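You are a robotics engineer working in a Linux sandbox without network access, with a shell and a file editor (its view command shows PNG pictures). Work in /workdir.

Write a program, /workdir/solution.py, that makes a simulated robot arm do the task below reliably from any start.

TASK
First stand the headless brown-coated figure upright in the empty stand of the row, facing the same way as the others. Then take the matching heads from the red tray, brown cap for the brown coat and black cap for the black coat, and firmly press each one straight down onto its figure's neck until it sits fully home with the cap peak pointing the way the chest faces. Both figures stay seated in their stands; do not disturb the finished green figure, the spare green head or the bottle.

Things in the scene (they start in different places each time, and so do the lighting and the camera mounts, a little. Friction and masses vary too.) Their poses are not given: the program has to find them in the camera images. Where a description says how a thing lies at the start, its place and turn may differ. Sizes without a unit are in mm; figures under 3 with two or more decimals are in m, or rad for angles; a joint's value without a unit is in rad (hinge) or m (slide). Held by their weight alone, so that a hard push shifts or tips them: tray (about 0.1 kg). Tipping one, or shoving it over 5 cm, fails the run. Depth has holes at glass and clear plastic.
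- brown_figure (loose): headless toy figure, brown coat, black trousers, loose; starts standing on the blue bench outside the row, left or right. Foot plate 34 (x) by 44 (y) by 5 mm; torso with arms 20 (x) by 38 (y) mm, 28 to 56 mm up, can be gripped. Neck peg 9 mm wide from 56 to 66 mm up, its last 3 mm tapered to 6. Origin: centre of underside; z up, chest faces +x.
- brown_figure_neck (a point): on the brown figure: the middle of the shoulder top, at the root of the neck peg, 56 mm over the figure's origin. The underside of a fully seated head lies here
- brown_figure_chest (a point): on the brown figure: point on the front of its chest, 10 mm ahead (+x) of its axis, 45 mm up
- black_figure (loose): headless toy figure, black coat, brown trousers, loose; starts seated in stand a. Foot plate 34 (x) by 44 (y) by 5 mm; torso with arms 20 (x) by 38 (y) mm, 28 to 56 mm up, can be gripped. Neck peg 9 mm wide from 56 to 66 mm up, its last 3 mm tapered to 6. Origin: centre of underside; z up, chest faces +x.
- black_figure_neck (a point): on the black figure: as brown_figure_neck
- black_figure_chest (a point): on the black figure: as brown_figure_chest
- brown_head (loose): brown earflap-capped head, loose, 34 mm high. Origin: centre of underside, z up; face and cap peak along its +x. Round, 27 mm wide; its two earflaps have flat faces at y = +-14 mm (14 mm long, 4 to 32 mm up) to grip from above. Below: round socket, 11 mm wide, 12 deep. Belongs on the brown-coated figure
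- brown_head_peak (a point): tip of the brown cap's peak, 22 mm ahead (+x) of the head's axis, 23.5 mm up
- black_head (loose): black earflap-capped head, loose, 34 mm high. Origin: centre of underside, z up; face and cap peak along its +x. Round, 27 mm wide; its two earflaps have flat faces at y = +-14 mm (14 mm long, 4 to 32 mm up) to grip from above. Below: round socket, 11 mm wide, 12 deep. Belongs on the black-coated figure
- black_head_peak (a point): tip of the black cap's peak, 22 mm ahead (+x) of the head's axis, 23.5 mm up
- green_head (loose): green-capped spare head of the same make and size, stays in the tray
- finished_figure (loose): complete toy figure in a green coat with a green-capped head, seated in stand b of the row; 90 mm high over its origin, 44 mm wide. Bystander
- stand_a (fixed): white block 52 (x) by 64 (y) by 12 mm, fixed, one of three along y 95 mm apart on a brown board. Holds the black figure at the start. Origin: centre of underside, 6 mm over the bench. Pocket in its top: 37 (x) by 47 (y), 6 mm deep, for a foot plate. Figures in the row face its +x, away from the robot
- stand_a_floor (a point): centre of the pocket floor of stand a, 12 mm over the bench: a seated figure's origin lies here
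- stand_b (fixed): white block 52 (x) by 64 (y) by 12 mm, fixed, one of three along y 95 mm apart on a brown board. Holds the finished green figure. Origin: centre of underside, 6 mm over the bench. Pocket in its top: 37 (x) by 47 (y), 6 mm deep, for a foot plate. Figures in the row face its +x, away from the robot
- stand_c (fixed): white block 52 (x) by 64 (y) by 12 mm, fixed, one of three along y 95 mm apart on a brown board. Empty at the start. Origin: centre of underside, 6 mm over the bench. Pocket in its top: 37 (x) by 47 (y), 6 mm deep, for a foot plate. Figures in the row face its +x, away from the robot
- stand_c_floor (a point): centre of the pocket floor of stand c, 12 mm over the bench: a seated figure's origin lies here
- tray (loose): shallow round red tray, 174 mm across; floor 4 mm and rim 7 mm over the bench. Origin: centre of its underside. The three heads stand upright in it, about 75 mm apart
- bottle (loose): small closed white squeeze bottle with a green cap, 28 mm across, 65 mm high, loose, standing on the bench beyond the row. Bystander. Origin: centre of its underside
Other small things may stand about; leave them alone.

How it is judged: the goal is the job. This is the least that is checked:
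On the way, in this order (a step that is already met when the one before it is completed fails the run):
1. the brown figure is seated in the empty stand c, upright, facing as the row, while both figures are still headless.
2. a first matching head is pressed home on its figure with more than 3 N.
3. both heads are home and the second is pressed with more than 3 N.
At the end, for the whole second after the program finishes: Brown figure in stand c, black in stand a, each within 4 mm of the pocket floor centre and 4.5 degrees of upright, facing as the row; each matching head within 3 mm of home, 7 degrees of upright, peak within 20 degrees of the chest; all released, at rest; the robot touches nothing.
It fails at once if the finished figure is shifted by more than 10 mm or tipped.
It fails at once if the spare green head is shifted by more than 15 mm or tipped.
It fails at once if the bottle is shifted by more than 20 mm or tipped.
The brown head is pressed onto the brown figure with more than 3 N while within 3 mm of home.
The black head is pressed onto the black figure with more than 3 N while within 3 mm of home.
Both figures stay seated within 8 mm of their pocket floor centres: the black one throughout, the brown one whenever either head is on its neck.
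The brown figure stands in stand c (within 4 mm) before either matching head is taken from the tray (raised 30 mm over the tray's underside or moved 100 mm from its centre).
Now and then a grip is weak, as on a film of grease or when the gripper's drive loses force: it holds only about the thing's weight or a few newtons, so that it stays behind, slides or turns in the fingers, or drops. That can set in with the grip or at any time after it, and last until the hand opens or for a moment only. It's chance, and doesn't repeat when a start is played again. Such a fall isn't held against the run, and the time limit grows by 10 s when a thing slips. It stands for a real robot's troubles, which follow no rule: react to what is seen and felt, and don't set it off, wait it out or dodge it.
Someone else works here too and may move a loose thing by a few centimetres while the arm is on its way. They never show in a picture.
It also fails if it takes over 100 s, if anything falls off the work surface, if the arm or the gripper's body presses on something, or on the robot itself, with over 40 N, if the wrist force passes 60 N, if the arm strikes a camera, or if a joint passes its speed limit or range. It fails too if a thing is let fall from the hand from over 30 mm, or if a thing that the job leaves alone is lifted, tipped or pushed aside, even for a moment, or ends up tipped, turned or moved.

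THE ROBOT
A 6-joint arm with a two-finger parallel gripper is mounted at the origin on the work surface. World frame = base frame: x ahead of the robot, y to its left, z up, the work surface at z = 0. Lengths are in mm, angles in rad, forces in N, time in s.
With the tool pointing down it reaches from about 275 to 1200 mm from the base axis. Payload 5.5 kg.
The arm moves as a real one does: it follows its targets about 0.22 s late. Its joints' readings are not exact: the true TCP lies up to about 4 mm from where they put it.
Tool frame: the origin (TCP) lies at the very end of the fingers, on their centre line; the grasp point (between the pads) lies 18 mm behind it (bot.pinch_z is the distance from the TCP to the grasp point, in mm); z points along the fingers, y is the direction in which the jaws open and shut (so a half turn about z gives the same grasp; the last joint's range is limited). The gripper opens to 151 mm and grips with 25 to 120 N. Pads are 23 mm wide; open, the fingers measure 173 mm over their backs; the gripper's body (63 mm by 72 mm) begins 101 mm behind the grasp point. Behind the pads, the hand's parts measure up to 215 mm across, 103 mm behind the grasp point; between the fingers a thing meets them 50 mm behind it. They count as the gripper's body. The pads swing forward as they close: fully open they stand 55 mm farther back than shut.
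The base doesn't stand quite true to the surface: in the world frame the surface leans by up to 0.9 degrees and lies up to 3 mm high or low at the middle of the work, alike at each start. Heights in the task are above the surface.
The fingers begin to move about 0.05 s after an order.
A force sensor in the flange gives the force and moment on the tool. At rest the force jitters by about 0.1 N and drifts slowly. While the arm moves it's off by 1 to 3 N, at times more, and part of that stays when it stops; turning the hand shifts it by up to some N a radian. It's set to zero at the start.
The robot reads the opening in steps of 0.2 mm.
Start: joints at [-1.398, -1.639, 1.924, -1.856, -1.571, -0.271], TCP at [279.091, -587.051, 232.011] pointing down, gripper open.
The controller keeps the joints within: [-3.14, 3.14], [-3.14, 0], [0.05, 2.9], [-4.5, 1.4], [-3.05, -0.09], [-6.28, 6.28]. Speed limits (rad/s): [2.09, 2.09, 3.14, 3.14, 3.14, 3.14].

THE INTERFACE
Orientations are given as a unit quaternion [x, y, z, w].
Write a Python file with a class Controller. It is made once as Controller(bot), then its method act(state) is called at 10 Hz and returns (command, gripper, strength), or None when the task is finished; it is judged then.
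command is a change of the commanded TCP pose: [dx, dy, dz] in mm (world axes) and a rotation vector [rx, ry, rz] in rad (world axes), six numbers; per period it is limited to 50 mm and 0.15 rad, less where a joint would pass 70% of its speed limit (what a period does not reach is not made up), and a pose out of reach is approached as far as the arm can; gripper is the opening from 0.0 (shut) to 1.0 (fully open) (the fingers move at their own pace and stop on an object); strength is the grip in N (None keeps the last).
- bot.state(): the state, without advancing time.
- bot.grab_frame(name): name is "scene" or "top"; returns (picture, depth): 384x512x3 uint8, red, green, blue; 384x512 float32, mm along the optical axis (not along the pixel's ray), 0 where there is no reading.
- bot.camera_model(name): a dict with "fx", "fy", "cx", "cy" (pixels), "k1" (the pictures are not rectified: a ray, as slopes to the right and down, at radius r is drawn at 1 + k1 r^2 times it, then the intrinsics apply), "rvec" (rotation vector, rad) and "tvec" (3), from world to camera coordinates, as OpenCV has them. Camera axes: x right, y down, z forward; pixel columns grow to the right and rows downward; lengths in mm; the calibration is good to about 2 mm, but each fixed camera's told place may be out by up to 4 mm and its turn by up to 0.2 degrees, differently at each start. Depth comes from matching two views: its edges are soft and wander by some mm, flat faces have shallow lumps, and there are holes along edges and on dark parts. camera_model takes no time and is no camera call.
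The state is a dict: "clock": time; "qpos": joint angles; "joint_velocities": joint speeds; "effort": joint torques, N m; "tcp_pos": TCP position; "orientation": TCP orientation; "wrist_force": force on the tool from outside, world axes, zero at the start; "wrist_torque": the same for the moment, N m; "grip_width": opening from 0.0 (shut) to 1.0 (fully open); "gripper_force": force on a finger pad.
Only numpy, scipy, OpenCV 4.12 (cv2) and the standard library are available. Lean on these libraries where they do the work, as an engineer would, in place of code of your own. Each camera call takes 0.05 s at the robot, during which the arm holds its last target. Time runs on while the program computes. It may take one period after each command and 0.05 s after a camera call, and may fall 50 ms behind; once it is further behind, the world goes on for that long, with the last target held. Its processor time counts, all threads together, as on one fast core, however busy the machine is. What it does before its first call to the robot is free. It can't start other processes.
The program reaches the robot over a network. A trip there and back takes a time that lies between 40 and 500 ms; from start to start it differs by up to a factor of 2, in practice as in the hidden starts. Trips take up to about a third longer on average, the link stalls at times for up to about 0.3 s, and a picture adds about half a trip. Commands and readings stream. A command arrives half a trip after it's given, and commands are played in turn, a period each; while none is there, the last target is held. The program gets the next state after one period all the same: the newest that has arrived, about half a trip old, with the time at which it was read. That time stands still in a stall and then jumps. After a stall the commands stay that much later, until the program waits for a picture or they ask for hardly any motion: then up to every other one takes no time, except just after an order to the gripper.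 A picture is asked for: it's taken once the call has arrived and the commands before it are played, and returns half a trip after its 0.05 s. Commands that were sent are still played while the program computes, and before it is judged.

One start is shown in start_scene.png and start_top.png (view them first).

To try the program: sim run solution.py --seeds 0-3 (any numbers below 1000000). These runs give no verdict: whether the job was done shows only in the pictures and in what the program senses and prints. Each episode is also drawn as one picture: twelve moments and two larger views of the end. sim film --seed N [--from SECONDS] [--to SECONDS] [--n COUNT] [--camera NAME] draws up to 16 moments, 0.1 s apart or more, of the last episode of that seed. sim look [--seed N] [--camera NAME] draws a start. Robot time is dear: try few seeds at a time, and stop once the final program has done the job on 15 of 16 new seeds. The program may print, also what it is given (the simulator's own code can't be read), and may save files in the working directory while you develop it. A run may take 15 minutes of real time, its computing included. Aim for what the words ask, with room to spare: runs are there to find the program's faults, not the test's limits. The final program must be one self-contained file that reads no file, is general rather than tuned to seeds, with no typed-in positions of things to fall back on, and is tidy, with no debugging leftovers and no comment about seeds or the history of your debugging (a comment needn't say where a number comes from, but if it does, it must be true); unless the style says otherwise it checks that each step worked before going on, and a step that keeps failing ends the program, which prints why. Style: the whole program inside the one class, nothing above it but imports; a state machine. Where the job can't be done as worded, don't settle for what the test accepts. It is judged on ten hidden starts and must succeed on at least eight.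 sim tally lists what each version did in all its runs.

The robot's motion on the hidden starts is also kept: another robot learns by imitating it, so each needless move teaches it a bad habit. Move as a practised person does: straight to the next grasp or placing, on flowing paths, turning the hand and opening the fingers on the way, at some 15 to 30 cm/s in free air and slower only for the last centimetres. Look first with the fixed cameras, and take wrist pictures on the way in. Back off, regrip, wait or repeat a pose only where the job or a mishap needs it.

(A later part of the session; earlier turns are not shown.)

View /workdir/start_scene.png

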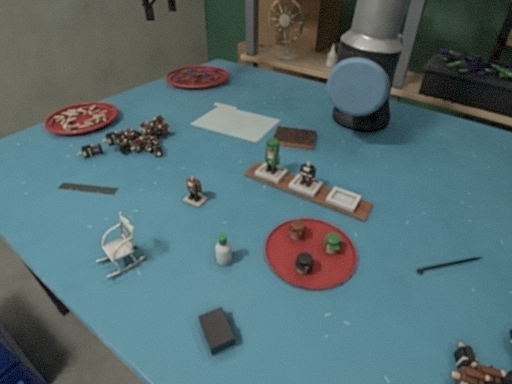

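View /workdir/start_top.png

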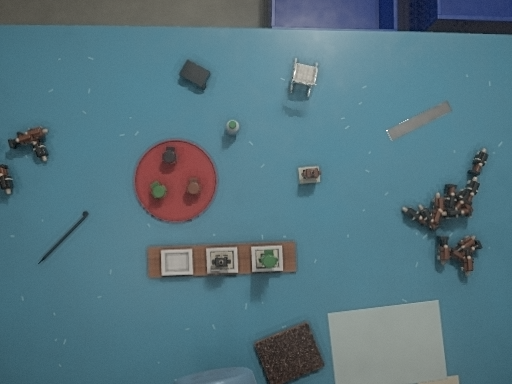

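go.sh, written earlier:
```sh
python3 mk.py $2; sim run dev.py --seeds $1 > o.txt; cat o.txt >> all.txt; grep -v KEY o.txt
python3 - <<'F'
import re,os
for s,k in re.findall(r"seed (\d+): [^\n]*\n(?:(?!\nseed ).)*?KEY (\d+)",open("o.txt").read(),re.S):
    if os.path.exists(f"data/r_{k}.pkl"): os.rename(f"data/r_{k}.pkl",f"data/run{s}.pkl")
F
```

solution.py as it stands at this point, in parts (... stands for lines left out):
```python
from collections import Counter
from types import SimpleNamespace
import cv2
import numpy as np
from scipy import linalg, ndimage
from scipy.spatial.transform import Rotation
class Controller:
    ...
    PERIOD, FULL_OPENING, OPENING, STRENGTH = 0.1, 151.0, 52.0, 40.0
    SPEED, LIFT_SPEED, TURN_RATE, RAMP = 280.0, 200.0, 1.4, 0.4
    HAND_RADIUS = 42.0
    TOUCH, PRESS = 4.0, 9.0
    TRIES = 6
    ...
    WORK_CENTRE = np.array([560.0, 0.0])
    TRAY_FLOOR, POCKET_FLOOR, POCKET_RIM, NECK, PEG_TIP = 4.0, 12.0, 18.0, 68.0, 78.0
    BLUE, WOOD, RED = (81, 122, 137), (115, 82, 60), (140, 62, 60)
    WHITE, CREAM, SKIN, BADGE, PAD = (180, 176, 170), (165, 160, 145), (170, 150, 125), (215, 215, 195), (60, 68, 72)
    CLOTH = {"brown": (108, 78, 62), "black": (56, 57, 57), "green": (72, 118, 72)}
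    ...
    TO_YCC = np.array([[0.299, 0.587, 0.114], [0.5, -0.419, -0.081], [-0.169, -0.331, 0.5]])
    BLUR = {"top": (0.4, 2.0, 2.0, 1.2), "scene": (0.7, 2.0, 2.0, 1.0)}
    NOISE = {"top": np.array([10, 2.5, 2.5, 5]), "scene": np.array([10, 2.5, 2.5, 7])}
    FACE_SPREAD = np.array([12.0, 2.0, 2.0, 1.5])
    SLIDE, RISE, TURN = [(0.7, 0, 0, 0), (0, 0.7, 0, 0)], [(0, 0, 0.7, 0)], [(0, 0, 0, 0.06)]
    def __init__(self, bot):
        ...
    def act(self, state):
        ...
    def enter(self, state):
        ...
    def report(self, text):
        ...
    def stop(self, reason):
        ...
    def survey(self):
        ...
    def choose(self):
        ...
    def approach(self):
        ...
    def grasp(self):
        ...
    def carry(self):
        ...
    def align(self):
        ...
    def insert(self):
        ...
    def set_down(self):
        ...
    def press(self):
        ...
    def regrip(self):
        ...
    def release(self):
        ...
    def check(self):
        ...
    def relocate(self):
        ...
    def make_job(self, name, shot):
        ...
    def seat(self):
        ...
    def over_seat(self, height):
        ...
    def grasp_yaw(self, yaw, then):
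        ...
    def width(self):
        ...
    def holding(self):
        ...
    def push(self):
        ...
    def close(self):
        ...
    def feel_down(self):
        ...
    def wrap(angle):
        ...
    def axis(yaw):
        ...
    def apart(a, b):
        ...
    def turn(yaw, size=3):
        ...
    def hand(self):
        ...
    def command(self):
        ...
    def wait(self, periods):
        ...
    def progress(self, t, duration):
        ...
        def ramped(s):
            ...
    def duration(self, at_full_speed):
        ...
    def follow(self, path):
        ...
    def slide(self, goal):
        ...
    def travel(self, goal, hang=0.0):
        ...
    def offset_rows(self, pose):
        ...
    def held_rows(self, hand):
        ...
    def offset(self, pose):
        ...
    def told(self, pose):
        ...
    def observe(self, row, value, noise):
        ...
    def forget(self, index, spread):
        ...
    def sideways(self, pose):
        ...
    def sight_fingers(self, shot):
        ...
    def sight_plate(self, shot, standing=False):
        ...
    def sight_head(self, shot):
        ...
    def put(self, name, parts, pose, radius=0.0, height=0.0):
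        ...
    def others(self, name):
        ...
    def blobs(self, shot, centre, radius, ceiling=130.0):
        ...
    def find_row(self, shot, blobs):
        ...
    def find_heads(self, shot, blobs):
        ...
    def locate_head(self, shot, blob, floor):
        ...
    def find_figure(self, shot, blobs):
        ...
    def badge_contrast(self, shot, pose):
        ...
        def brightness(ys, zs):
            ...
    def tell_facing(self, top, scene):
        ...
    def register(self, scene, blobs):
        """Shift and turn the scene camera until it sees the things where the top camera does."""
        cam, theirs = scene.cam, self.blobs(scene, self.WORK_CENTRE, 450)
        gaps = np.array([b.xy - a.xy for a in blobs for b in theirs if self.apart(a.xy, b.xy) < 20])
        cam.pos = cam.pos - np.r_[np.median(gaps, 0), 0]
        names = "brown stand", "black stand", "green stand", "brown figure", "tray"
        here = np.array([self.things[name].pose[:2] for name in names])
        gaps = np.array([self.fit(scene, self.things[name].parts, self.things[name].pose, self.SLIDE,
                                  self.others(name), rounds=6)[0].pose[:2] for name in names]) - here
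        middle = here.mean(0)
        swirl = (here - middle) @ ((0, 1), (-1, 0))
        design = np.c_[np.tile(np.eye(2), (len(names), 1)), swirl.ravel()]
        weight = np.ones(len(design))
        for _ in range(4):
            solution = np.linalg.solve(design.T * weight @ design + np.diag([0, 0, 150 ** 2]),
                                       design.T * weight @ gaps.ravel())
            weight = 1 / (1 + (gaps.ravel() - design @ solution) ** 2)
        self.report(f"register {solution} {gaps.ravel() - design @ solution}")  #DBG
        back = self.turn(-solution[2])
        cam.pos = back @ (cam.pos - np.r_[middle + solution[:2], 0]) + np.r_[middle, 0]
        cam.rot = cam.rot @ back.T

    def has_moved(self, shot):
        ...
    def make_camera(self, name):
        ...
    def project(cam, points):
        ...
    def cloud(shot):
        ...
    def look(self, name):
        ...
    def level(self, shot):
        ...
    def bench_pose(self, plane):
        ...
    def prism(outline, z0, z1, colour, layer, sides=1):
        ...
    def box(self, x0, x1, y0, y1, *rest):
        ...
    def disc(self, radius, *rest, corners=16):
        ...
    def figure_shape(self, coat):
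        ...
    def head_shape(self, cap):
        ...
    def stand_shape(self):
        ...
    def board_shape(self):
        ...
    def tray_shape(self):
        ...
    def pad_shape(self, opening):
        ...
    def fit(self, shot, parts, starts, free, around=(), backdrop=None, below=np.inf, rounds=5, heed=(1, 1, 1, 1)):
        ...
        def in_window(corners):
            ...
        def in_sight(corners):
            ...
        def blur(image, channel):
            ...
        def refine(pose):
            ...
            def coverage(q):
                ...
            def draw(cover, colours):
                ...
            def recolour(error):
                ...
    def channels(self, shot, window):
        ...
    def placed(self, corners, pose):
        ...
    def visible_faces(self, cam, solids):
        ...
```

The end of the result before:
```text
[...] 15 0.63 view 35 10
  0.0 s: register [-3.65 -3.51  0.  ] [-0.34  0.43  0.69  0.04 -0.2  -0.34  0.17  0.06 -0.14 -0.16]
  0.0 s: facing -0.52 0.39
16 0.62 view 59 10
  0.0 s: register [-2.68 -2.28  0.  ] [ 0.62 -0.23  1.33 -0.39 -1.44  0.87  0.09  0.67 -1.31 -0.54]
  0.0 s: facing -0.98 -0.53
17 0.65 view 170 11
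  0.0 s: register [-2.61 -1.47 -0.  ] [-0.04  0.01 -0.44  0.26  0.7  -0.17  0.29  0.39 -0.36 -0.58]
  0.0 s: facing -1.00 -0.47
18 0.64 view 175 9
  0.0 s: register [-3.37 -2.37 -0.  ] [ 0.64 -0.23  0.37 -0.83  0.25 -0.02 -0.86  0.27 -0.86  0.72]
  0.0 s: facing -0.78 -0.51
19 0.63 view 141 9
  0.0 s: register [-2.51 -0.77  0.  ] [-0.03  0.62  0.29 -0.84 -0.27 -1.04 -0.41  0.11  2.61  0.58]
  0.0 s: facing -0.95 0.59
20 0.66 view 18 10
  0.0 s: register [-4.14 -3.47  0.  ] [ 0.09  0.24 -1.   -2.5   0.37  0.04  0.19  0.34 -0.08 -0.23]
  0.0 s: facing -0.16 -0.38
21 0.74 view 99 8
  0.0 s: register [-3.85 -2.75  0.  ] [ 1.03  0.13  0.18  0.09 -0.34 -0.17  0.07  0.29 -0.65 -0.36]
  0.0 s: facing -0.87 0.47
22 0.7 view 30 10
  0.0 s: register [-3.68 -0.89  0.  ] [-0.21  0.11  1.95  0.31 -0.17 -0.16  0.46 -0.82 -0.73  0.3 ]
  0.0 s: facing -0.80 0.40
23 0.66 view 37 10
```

```bash
cd /workdir; python3 - <<'E'
s=open("solution.py").read()
s=s.replace('''        cam.pos = cam.pos - np.r_[np.median(gaps, 0), 0]
''','''        view = cam.pos[:2] - self.WORK_CENTRE
        near_side = 3.5 * view / np.linalg.norm(view)  # a slanted view sees only the near side of a thing
        cam.pos = cam.pos - np.r_[np.median(gaps, 0) - near_side, 0]
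''')
open("solution.py","w").write(s)
E
bash go.sh 0-2
```

```text
seed 0: ran (37.82 s, 0.78 s of it while the program computed)
  peaks (forces smoothed over 0.04 s; joint_speed as a share of its limit): {'wrist_N': 28.06, 'joint_speed': 0.47}
  printed:
      0.4 s: register [ 0.18 -0.88  0.  ] [ 0.35 -0.18  0.23 -0.07  0.1  -0.02 -0.24  0.61 -0.51 -0.19]
      0.4 s: facing 0.18 -0.02
      4.8 s: moved? 253 0.02 0.90
      4.8 s: fingers [ 0.75 -1.65  6.22  0.  ] 2.59
      4.8 s:    obs -1.81 surprise -1.81 sd 5.03
      6.5 s: plate [-3.42 -2.6   0.    0.  ] 1.99
      6.5 s:    obs -2.74 surprise -0.94 sd 0.95
      6.5 s:    obs -4.19 surprise -1.20 sd 5.64
      9.1 s: plate [6.6  8.02 0.   0.  ] 1.83
      9.1 s:    obs 5.43 surprise 4.59 sd 2.33
      9.1 s:    obs 10.03 surprise 2.86 sd 1.38
     10.9 s: contact 17.54716628201675 [ -7.85 -12.83   8.14]
     10.9 s: the brown figure landed on the edge
     12.0 s: contact 17.58485876742417 [ -8.01 -13.35   8.35]
     12.0 s: the brown figure landed on the edge
     14.3 s: contact 11.793109884528224 [ -9.08 -12.18   9.6 ]
     14.3 s:    obs 0.21 surprise 0.97 sd 0.56
     14.3 s:    obs 7.03 surprise 0.93 sd 1.11
     14.3 s:    obs 8.47 surprise -0.62 sd 1.08
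     14.3 s: placed [-0.86  0.45] est [ 5.24  0.55 -0.   -0.    0.    0.    8.56 -0.05]
     15.9 s: check [ 0.02 -0.05 -2.21  0.  ] 1.68 51
     18.0 s: moved? 178 0.04 0.93
     18.0 s: fingers [5.36 0.41 9.7  0.  ] 1.70
     18.0 s:    obs -3.67 surprise -0.23 sd 0.70
     21.2 s: head [ 0.05 -0.08 -0.58  0.  ] 2.21 shift 0.6
     24.4 s: contact 67.30442347807588 [  3.29 -12.72   5.81]
     24.6 s: pressed the black head home with 11 N
     26.0 s: check [-0.38  0.63 -2.01  0.  ] 2.03 10
     28.0 s: moved? 233 0.00 0.86
     28.0 s: fingers [5.08 0.66 8.95 0.  ] 4.06
     28.0 s:    obs -3.12 surprise 0.13 sd 0.60
     31.6 s: head [ 0.16 -0.35  0.49  0.  ] 3.20 shift 0.7
     34.8 s: contact 67.22601058117223 [  3.32 -12.28   5.65]
     35.0 s: pressed the brown head home with 12 N
     36.3 s: check [-0.07  0.15 -4.11  0.  ] 1.97 35
     36.4 s: done
seed 1: ran (48.73 s, 0.87 s of it while the program computed)
  peaks (forces smoothed over 0.04 s; joint_speed as a share of its limit): {'wrist_N': 23.89, 'joint_speed': 0.42}
  printed:
      0.4 s: register [ 0.6  -0.38 -0.  ] [ 0.84 -0.36 -0.42  0.13  0.07 -1.03  0.34  0.44 -1.01  0.37]
      0.4 s: facing -0.98 -0.50
      4.9 s: moved? 433 0.03 0.95
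      4.9 s: fingers [-3.26  5.98  7.79  0.  ] 4.61
      4.9 s:    obs 6.81 surprise 6.81 sd 5.03
      6.6 s: plate [-0.36 -0.99  0.    0.  ] 2.47
      6.6 s:    obs 6.05 surprise -0.69 sd 3.96
      6.6 s:    obs -0.78 surprise -0.65 sd 5.04
      9.9 s: plate [3.56 1.52 0.   0.  ] 2.25
      9.9 s:    obs 7.65 surprise 0.61 sd 1.17
      9.9 s:    obs 1.62 surprise 3.75 sd 1.21
     11.7 s: contact 17.345332906161115 [-6.61  9.52  8.  ]
     11.7 s: the brown figure landed on the edge
     12.8 s: contact 17.38001105676606 [-7.42 10.23  9.12]
     12.8 s: the brown figure landed on the edge
     14.1 s: contact 17.046427767395354 [-5.96  9.67  4.04]
     14.1 s: the brown figure landed on the edge
     15.2 s: contact 17.55336132446413 [-5.58  8.46  4.39]
     15.2 s: the brown figure landed on the edge
     16.5 s: contact 17.33789368066154 [-6.69  9.85  7.14]
     16.5 s: the brown figure landed on the edge
     17.6 s: contact 17.48130108247297 [-5.55  9.36  6.63]
     17.6 s: the brown figure landed on the edge
     18.8 s: contact 17.400702436211194 [-5.8   9.68  5.45]
     18.8 s: the brown figure landed on the edge
     19.9 s: contact 17.428584796894707 [-6.34  9.7   6.37]
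     19.9 s: the brown figure landed on the edge
     22.2 s: contact 11.76935512431466 [-5.68 10.21  6.46]
     22.2 s:    obs 0.23 surprise 1.57 sd 0.51
     22.2 s:    obs 0.23 surprise 2.33 sd 1.10
     22.2 s:    obs 7.44 surprise -0.01 sd 1.06
     22.2 s: placed [-1.5   0.18] est [-2.2   6.42 -0.    0.   -0.    0.    0.91 -0.22]
     23.8 s: check [-0.06  0.25 -2.94  0.  ] 2.02 55
     25.7 s: moved? 211 0.01 0.95
     25.7 s: fingers [-2.83  6.6   6.28  0.  ] 2.57
     25.7 s:    obs 6.67 surprise 0.36 sd 0.66
     29.4 s: head [ 0.51 -2.   -1.81  0.  ] 2.76 shift 0.4
     32.1 s: contact 71.0922416506482 [-11.09   3.92  12.51]
     32.1 s: pressed the brown head home with 13 N
     33.4 s: check [-0.01  0.04 -3.8   0.  ] 2.08 53
     35.6 s: moved? 211 0.02 0.93
     35.6 s: fingers [-1.63  5.41  6.14  0.  ] 2.63
     35.6 s:    obs 4.54 surprise -1.68 sd 0.66
     39.1 s: head [ 0.18 -0.42  1.8   0.  ] 2.04 shift -0.0
     44.1 s: contact None [-7.9   3.73  2.84]
     44.1 s: the black head slides in the fingers
     45.8 s: pressed the black head home with 9 N
     47.2 s: check [ 0.08 -0.2  -1.46  0.  ] 2.09 22
     47.3 s: done
seed 2: ran (44.71 s, 0.87 s of it while the program computed)
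  peaks (forces smoothed over 0.04 s; joint_speed as a share of its limit): {'wrist_N': 33.05, 'joint_speed': 0.54}; upsets: ['brown_figure was moved 19 mm at 4.0 s']
  printed:
      0.4 s: register [-0.75 -0.78  0.  ] [-0.01 -0.5   2.66 -0.6  -0.65  0.6   0.38  0.6  -0.23 -0.04]
      0.4 s: facing -1.00 -0.55
      4.6 s: moved? 278 0.53 0.08
      4.6 s: the brown figure has been moved
      6.7 s: facing -1.00 -0.51
      8.1 s: moved? 295 0.02 0.93
      8.1 s: fingers [ 1.48 -2.77  6.46  0.  ] 3.64
      8.1 s:    obs -3.14 surprise -3.14 sd 5.03
      9.8 s: plate [4.72 2.03 0.   0.  ] 1.49
      9.8 s:    obs -3.54 surprise -0.43 sd 4.04
      9.8 s:    obs 5.12 surprise 5.10 sd 5.03
     12.8 s: plate [1.47 0.76 0.   0.  ] 1.16
     12.8 s:    obs -3.99 surprise -0.32 sd 1.08
     12.8 s:    obs 6.30 surprise 1.72 sd 1.51
     14.3 s: contact 18.19017762402203 [-3.98  4.05  8.27]
     14.3 s: the brown figure landed on the edge
     15.2 s: contact 18.258217523081573 [-4.35  2.96  7.82]
     15.2 s: the brown figure landed on the edge
     17.3 s: contact 12.631767553598305 [-4.49  3.67  7.3 ]
     17.3 s:    obs -0.63 surprise -0.11 sd 0.49
     17.3 s:    obs 8.14 surprise 1.79 sd 1.10
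     17.3 s:    obs 0.09 surprise -0.10 sd 1.09
     17.3 s: placed [-1.48 -0.04] est [ 6.31 -0.25 -0.   -0.   -0.   -0.    0.38 -0.51]
     18.9 s: check [ 0.38 -0.48 -0.23  0.  ] 2.00 52
     21.0 s: moved? 205 0.01 0.91
     21.0 s: fingers [ 6.79 -0.62 10.11  0.  ] 1.86
     21.0 s:    obs -5.53 surprise -0.58 sd 0.67
     24.4 s: head [ 0.38 -0.48  0.12  0.  ] 2.24 shift -0.5
     27.3 s: contact 68.13169211654514 [-1.93  3.1   8.66]
     27.4 s: pressed the brown head home with 16 N
     28.9 s: check [-0.05  0.06 -1.55  0.  ] 1.61 55
     31.2 s: moved? 238 0.00 0.91
     31.2 s: fingers [ 6.66 -0.56  8.05  0.  ] 4.80
     31.2 s:    obs -5.27 surprise -0.24 sd 0.63
     35.8 s: head [-0.49  0.77  0.79  0.  ] 2.42 shift -0.4
     40.1 s: contact None [-3.7  -0.56  0.31]
     40.1 s: the black head slides in the fingers
     41.8 s: pressed the black head home with 11 N
     43.2 s: check [-0.07  0.11 -2.29  0.  ] 1.68 68
     43.3 s: done
seed 0 drawn, picture: /workdir/pics/film_28_0.png
seed 1 drawn, picture: /workdir/pics/film_28_1.png
seed 2 drawn, picture: /workdir/pics/film_28_2.png
3 run
```

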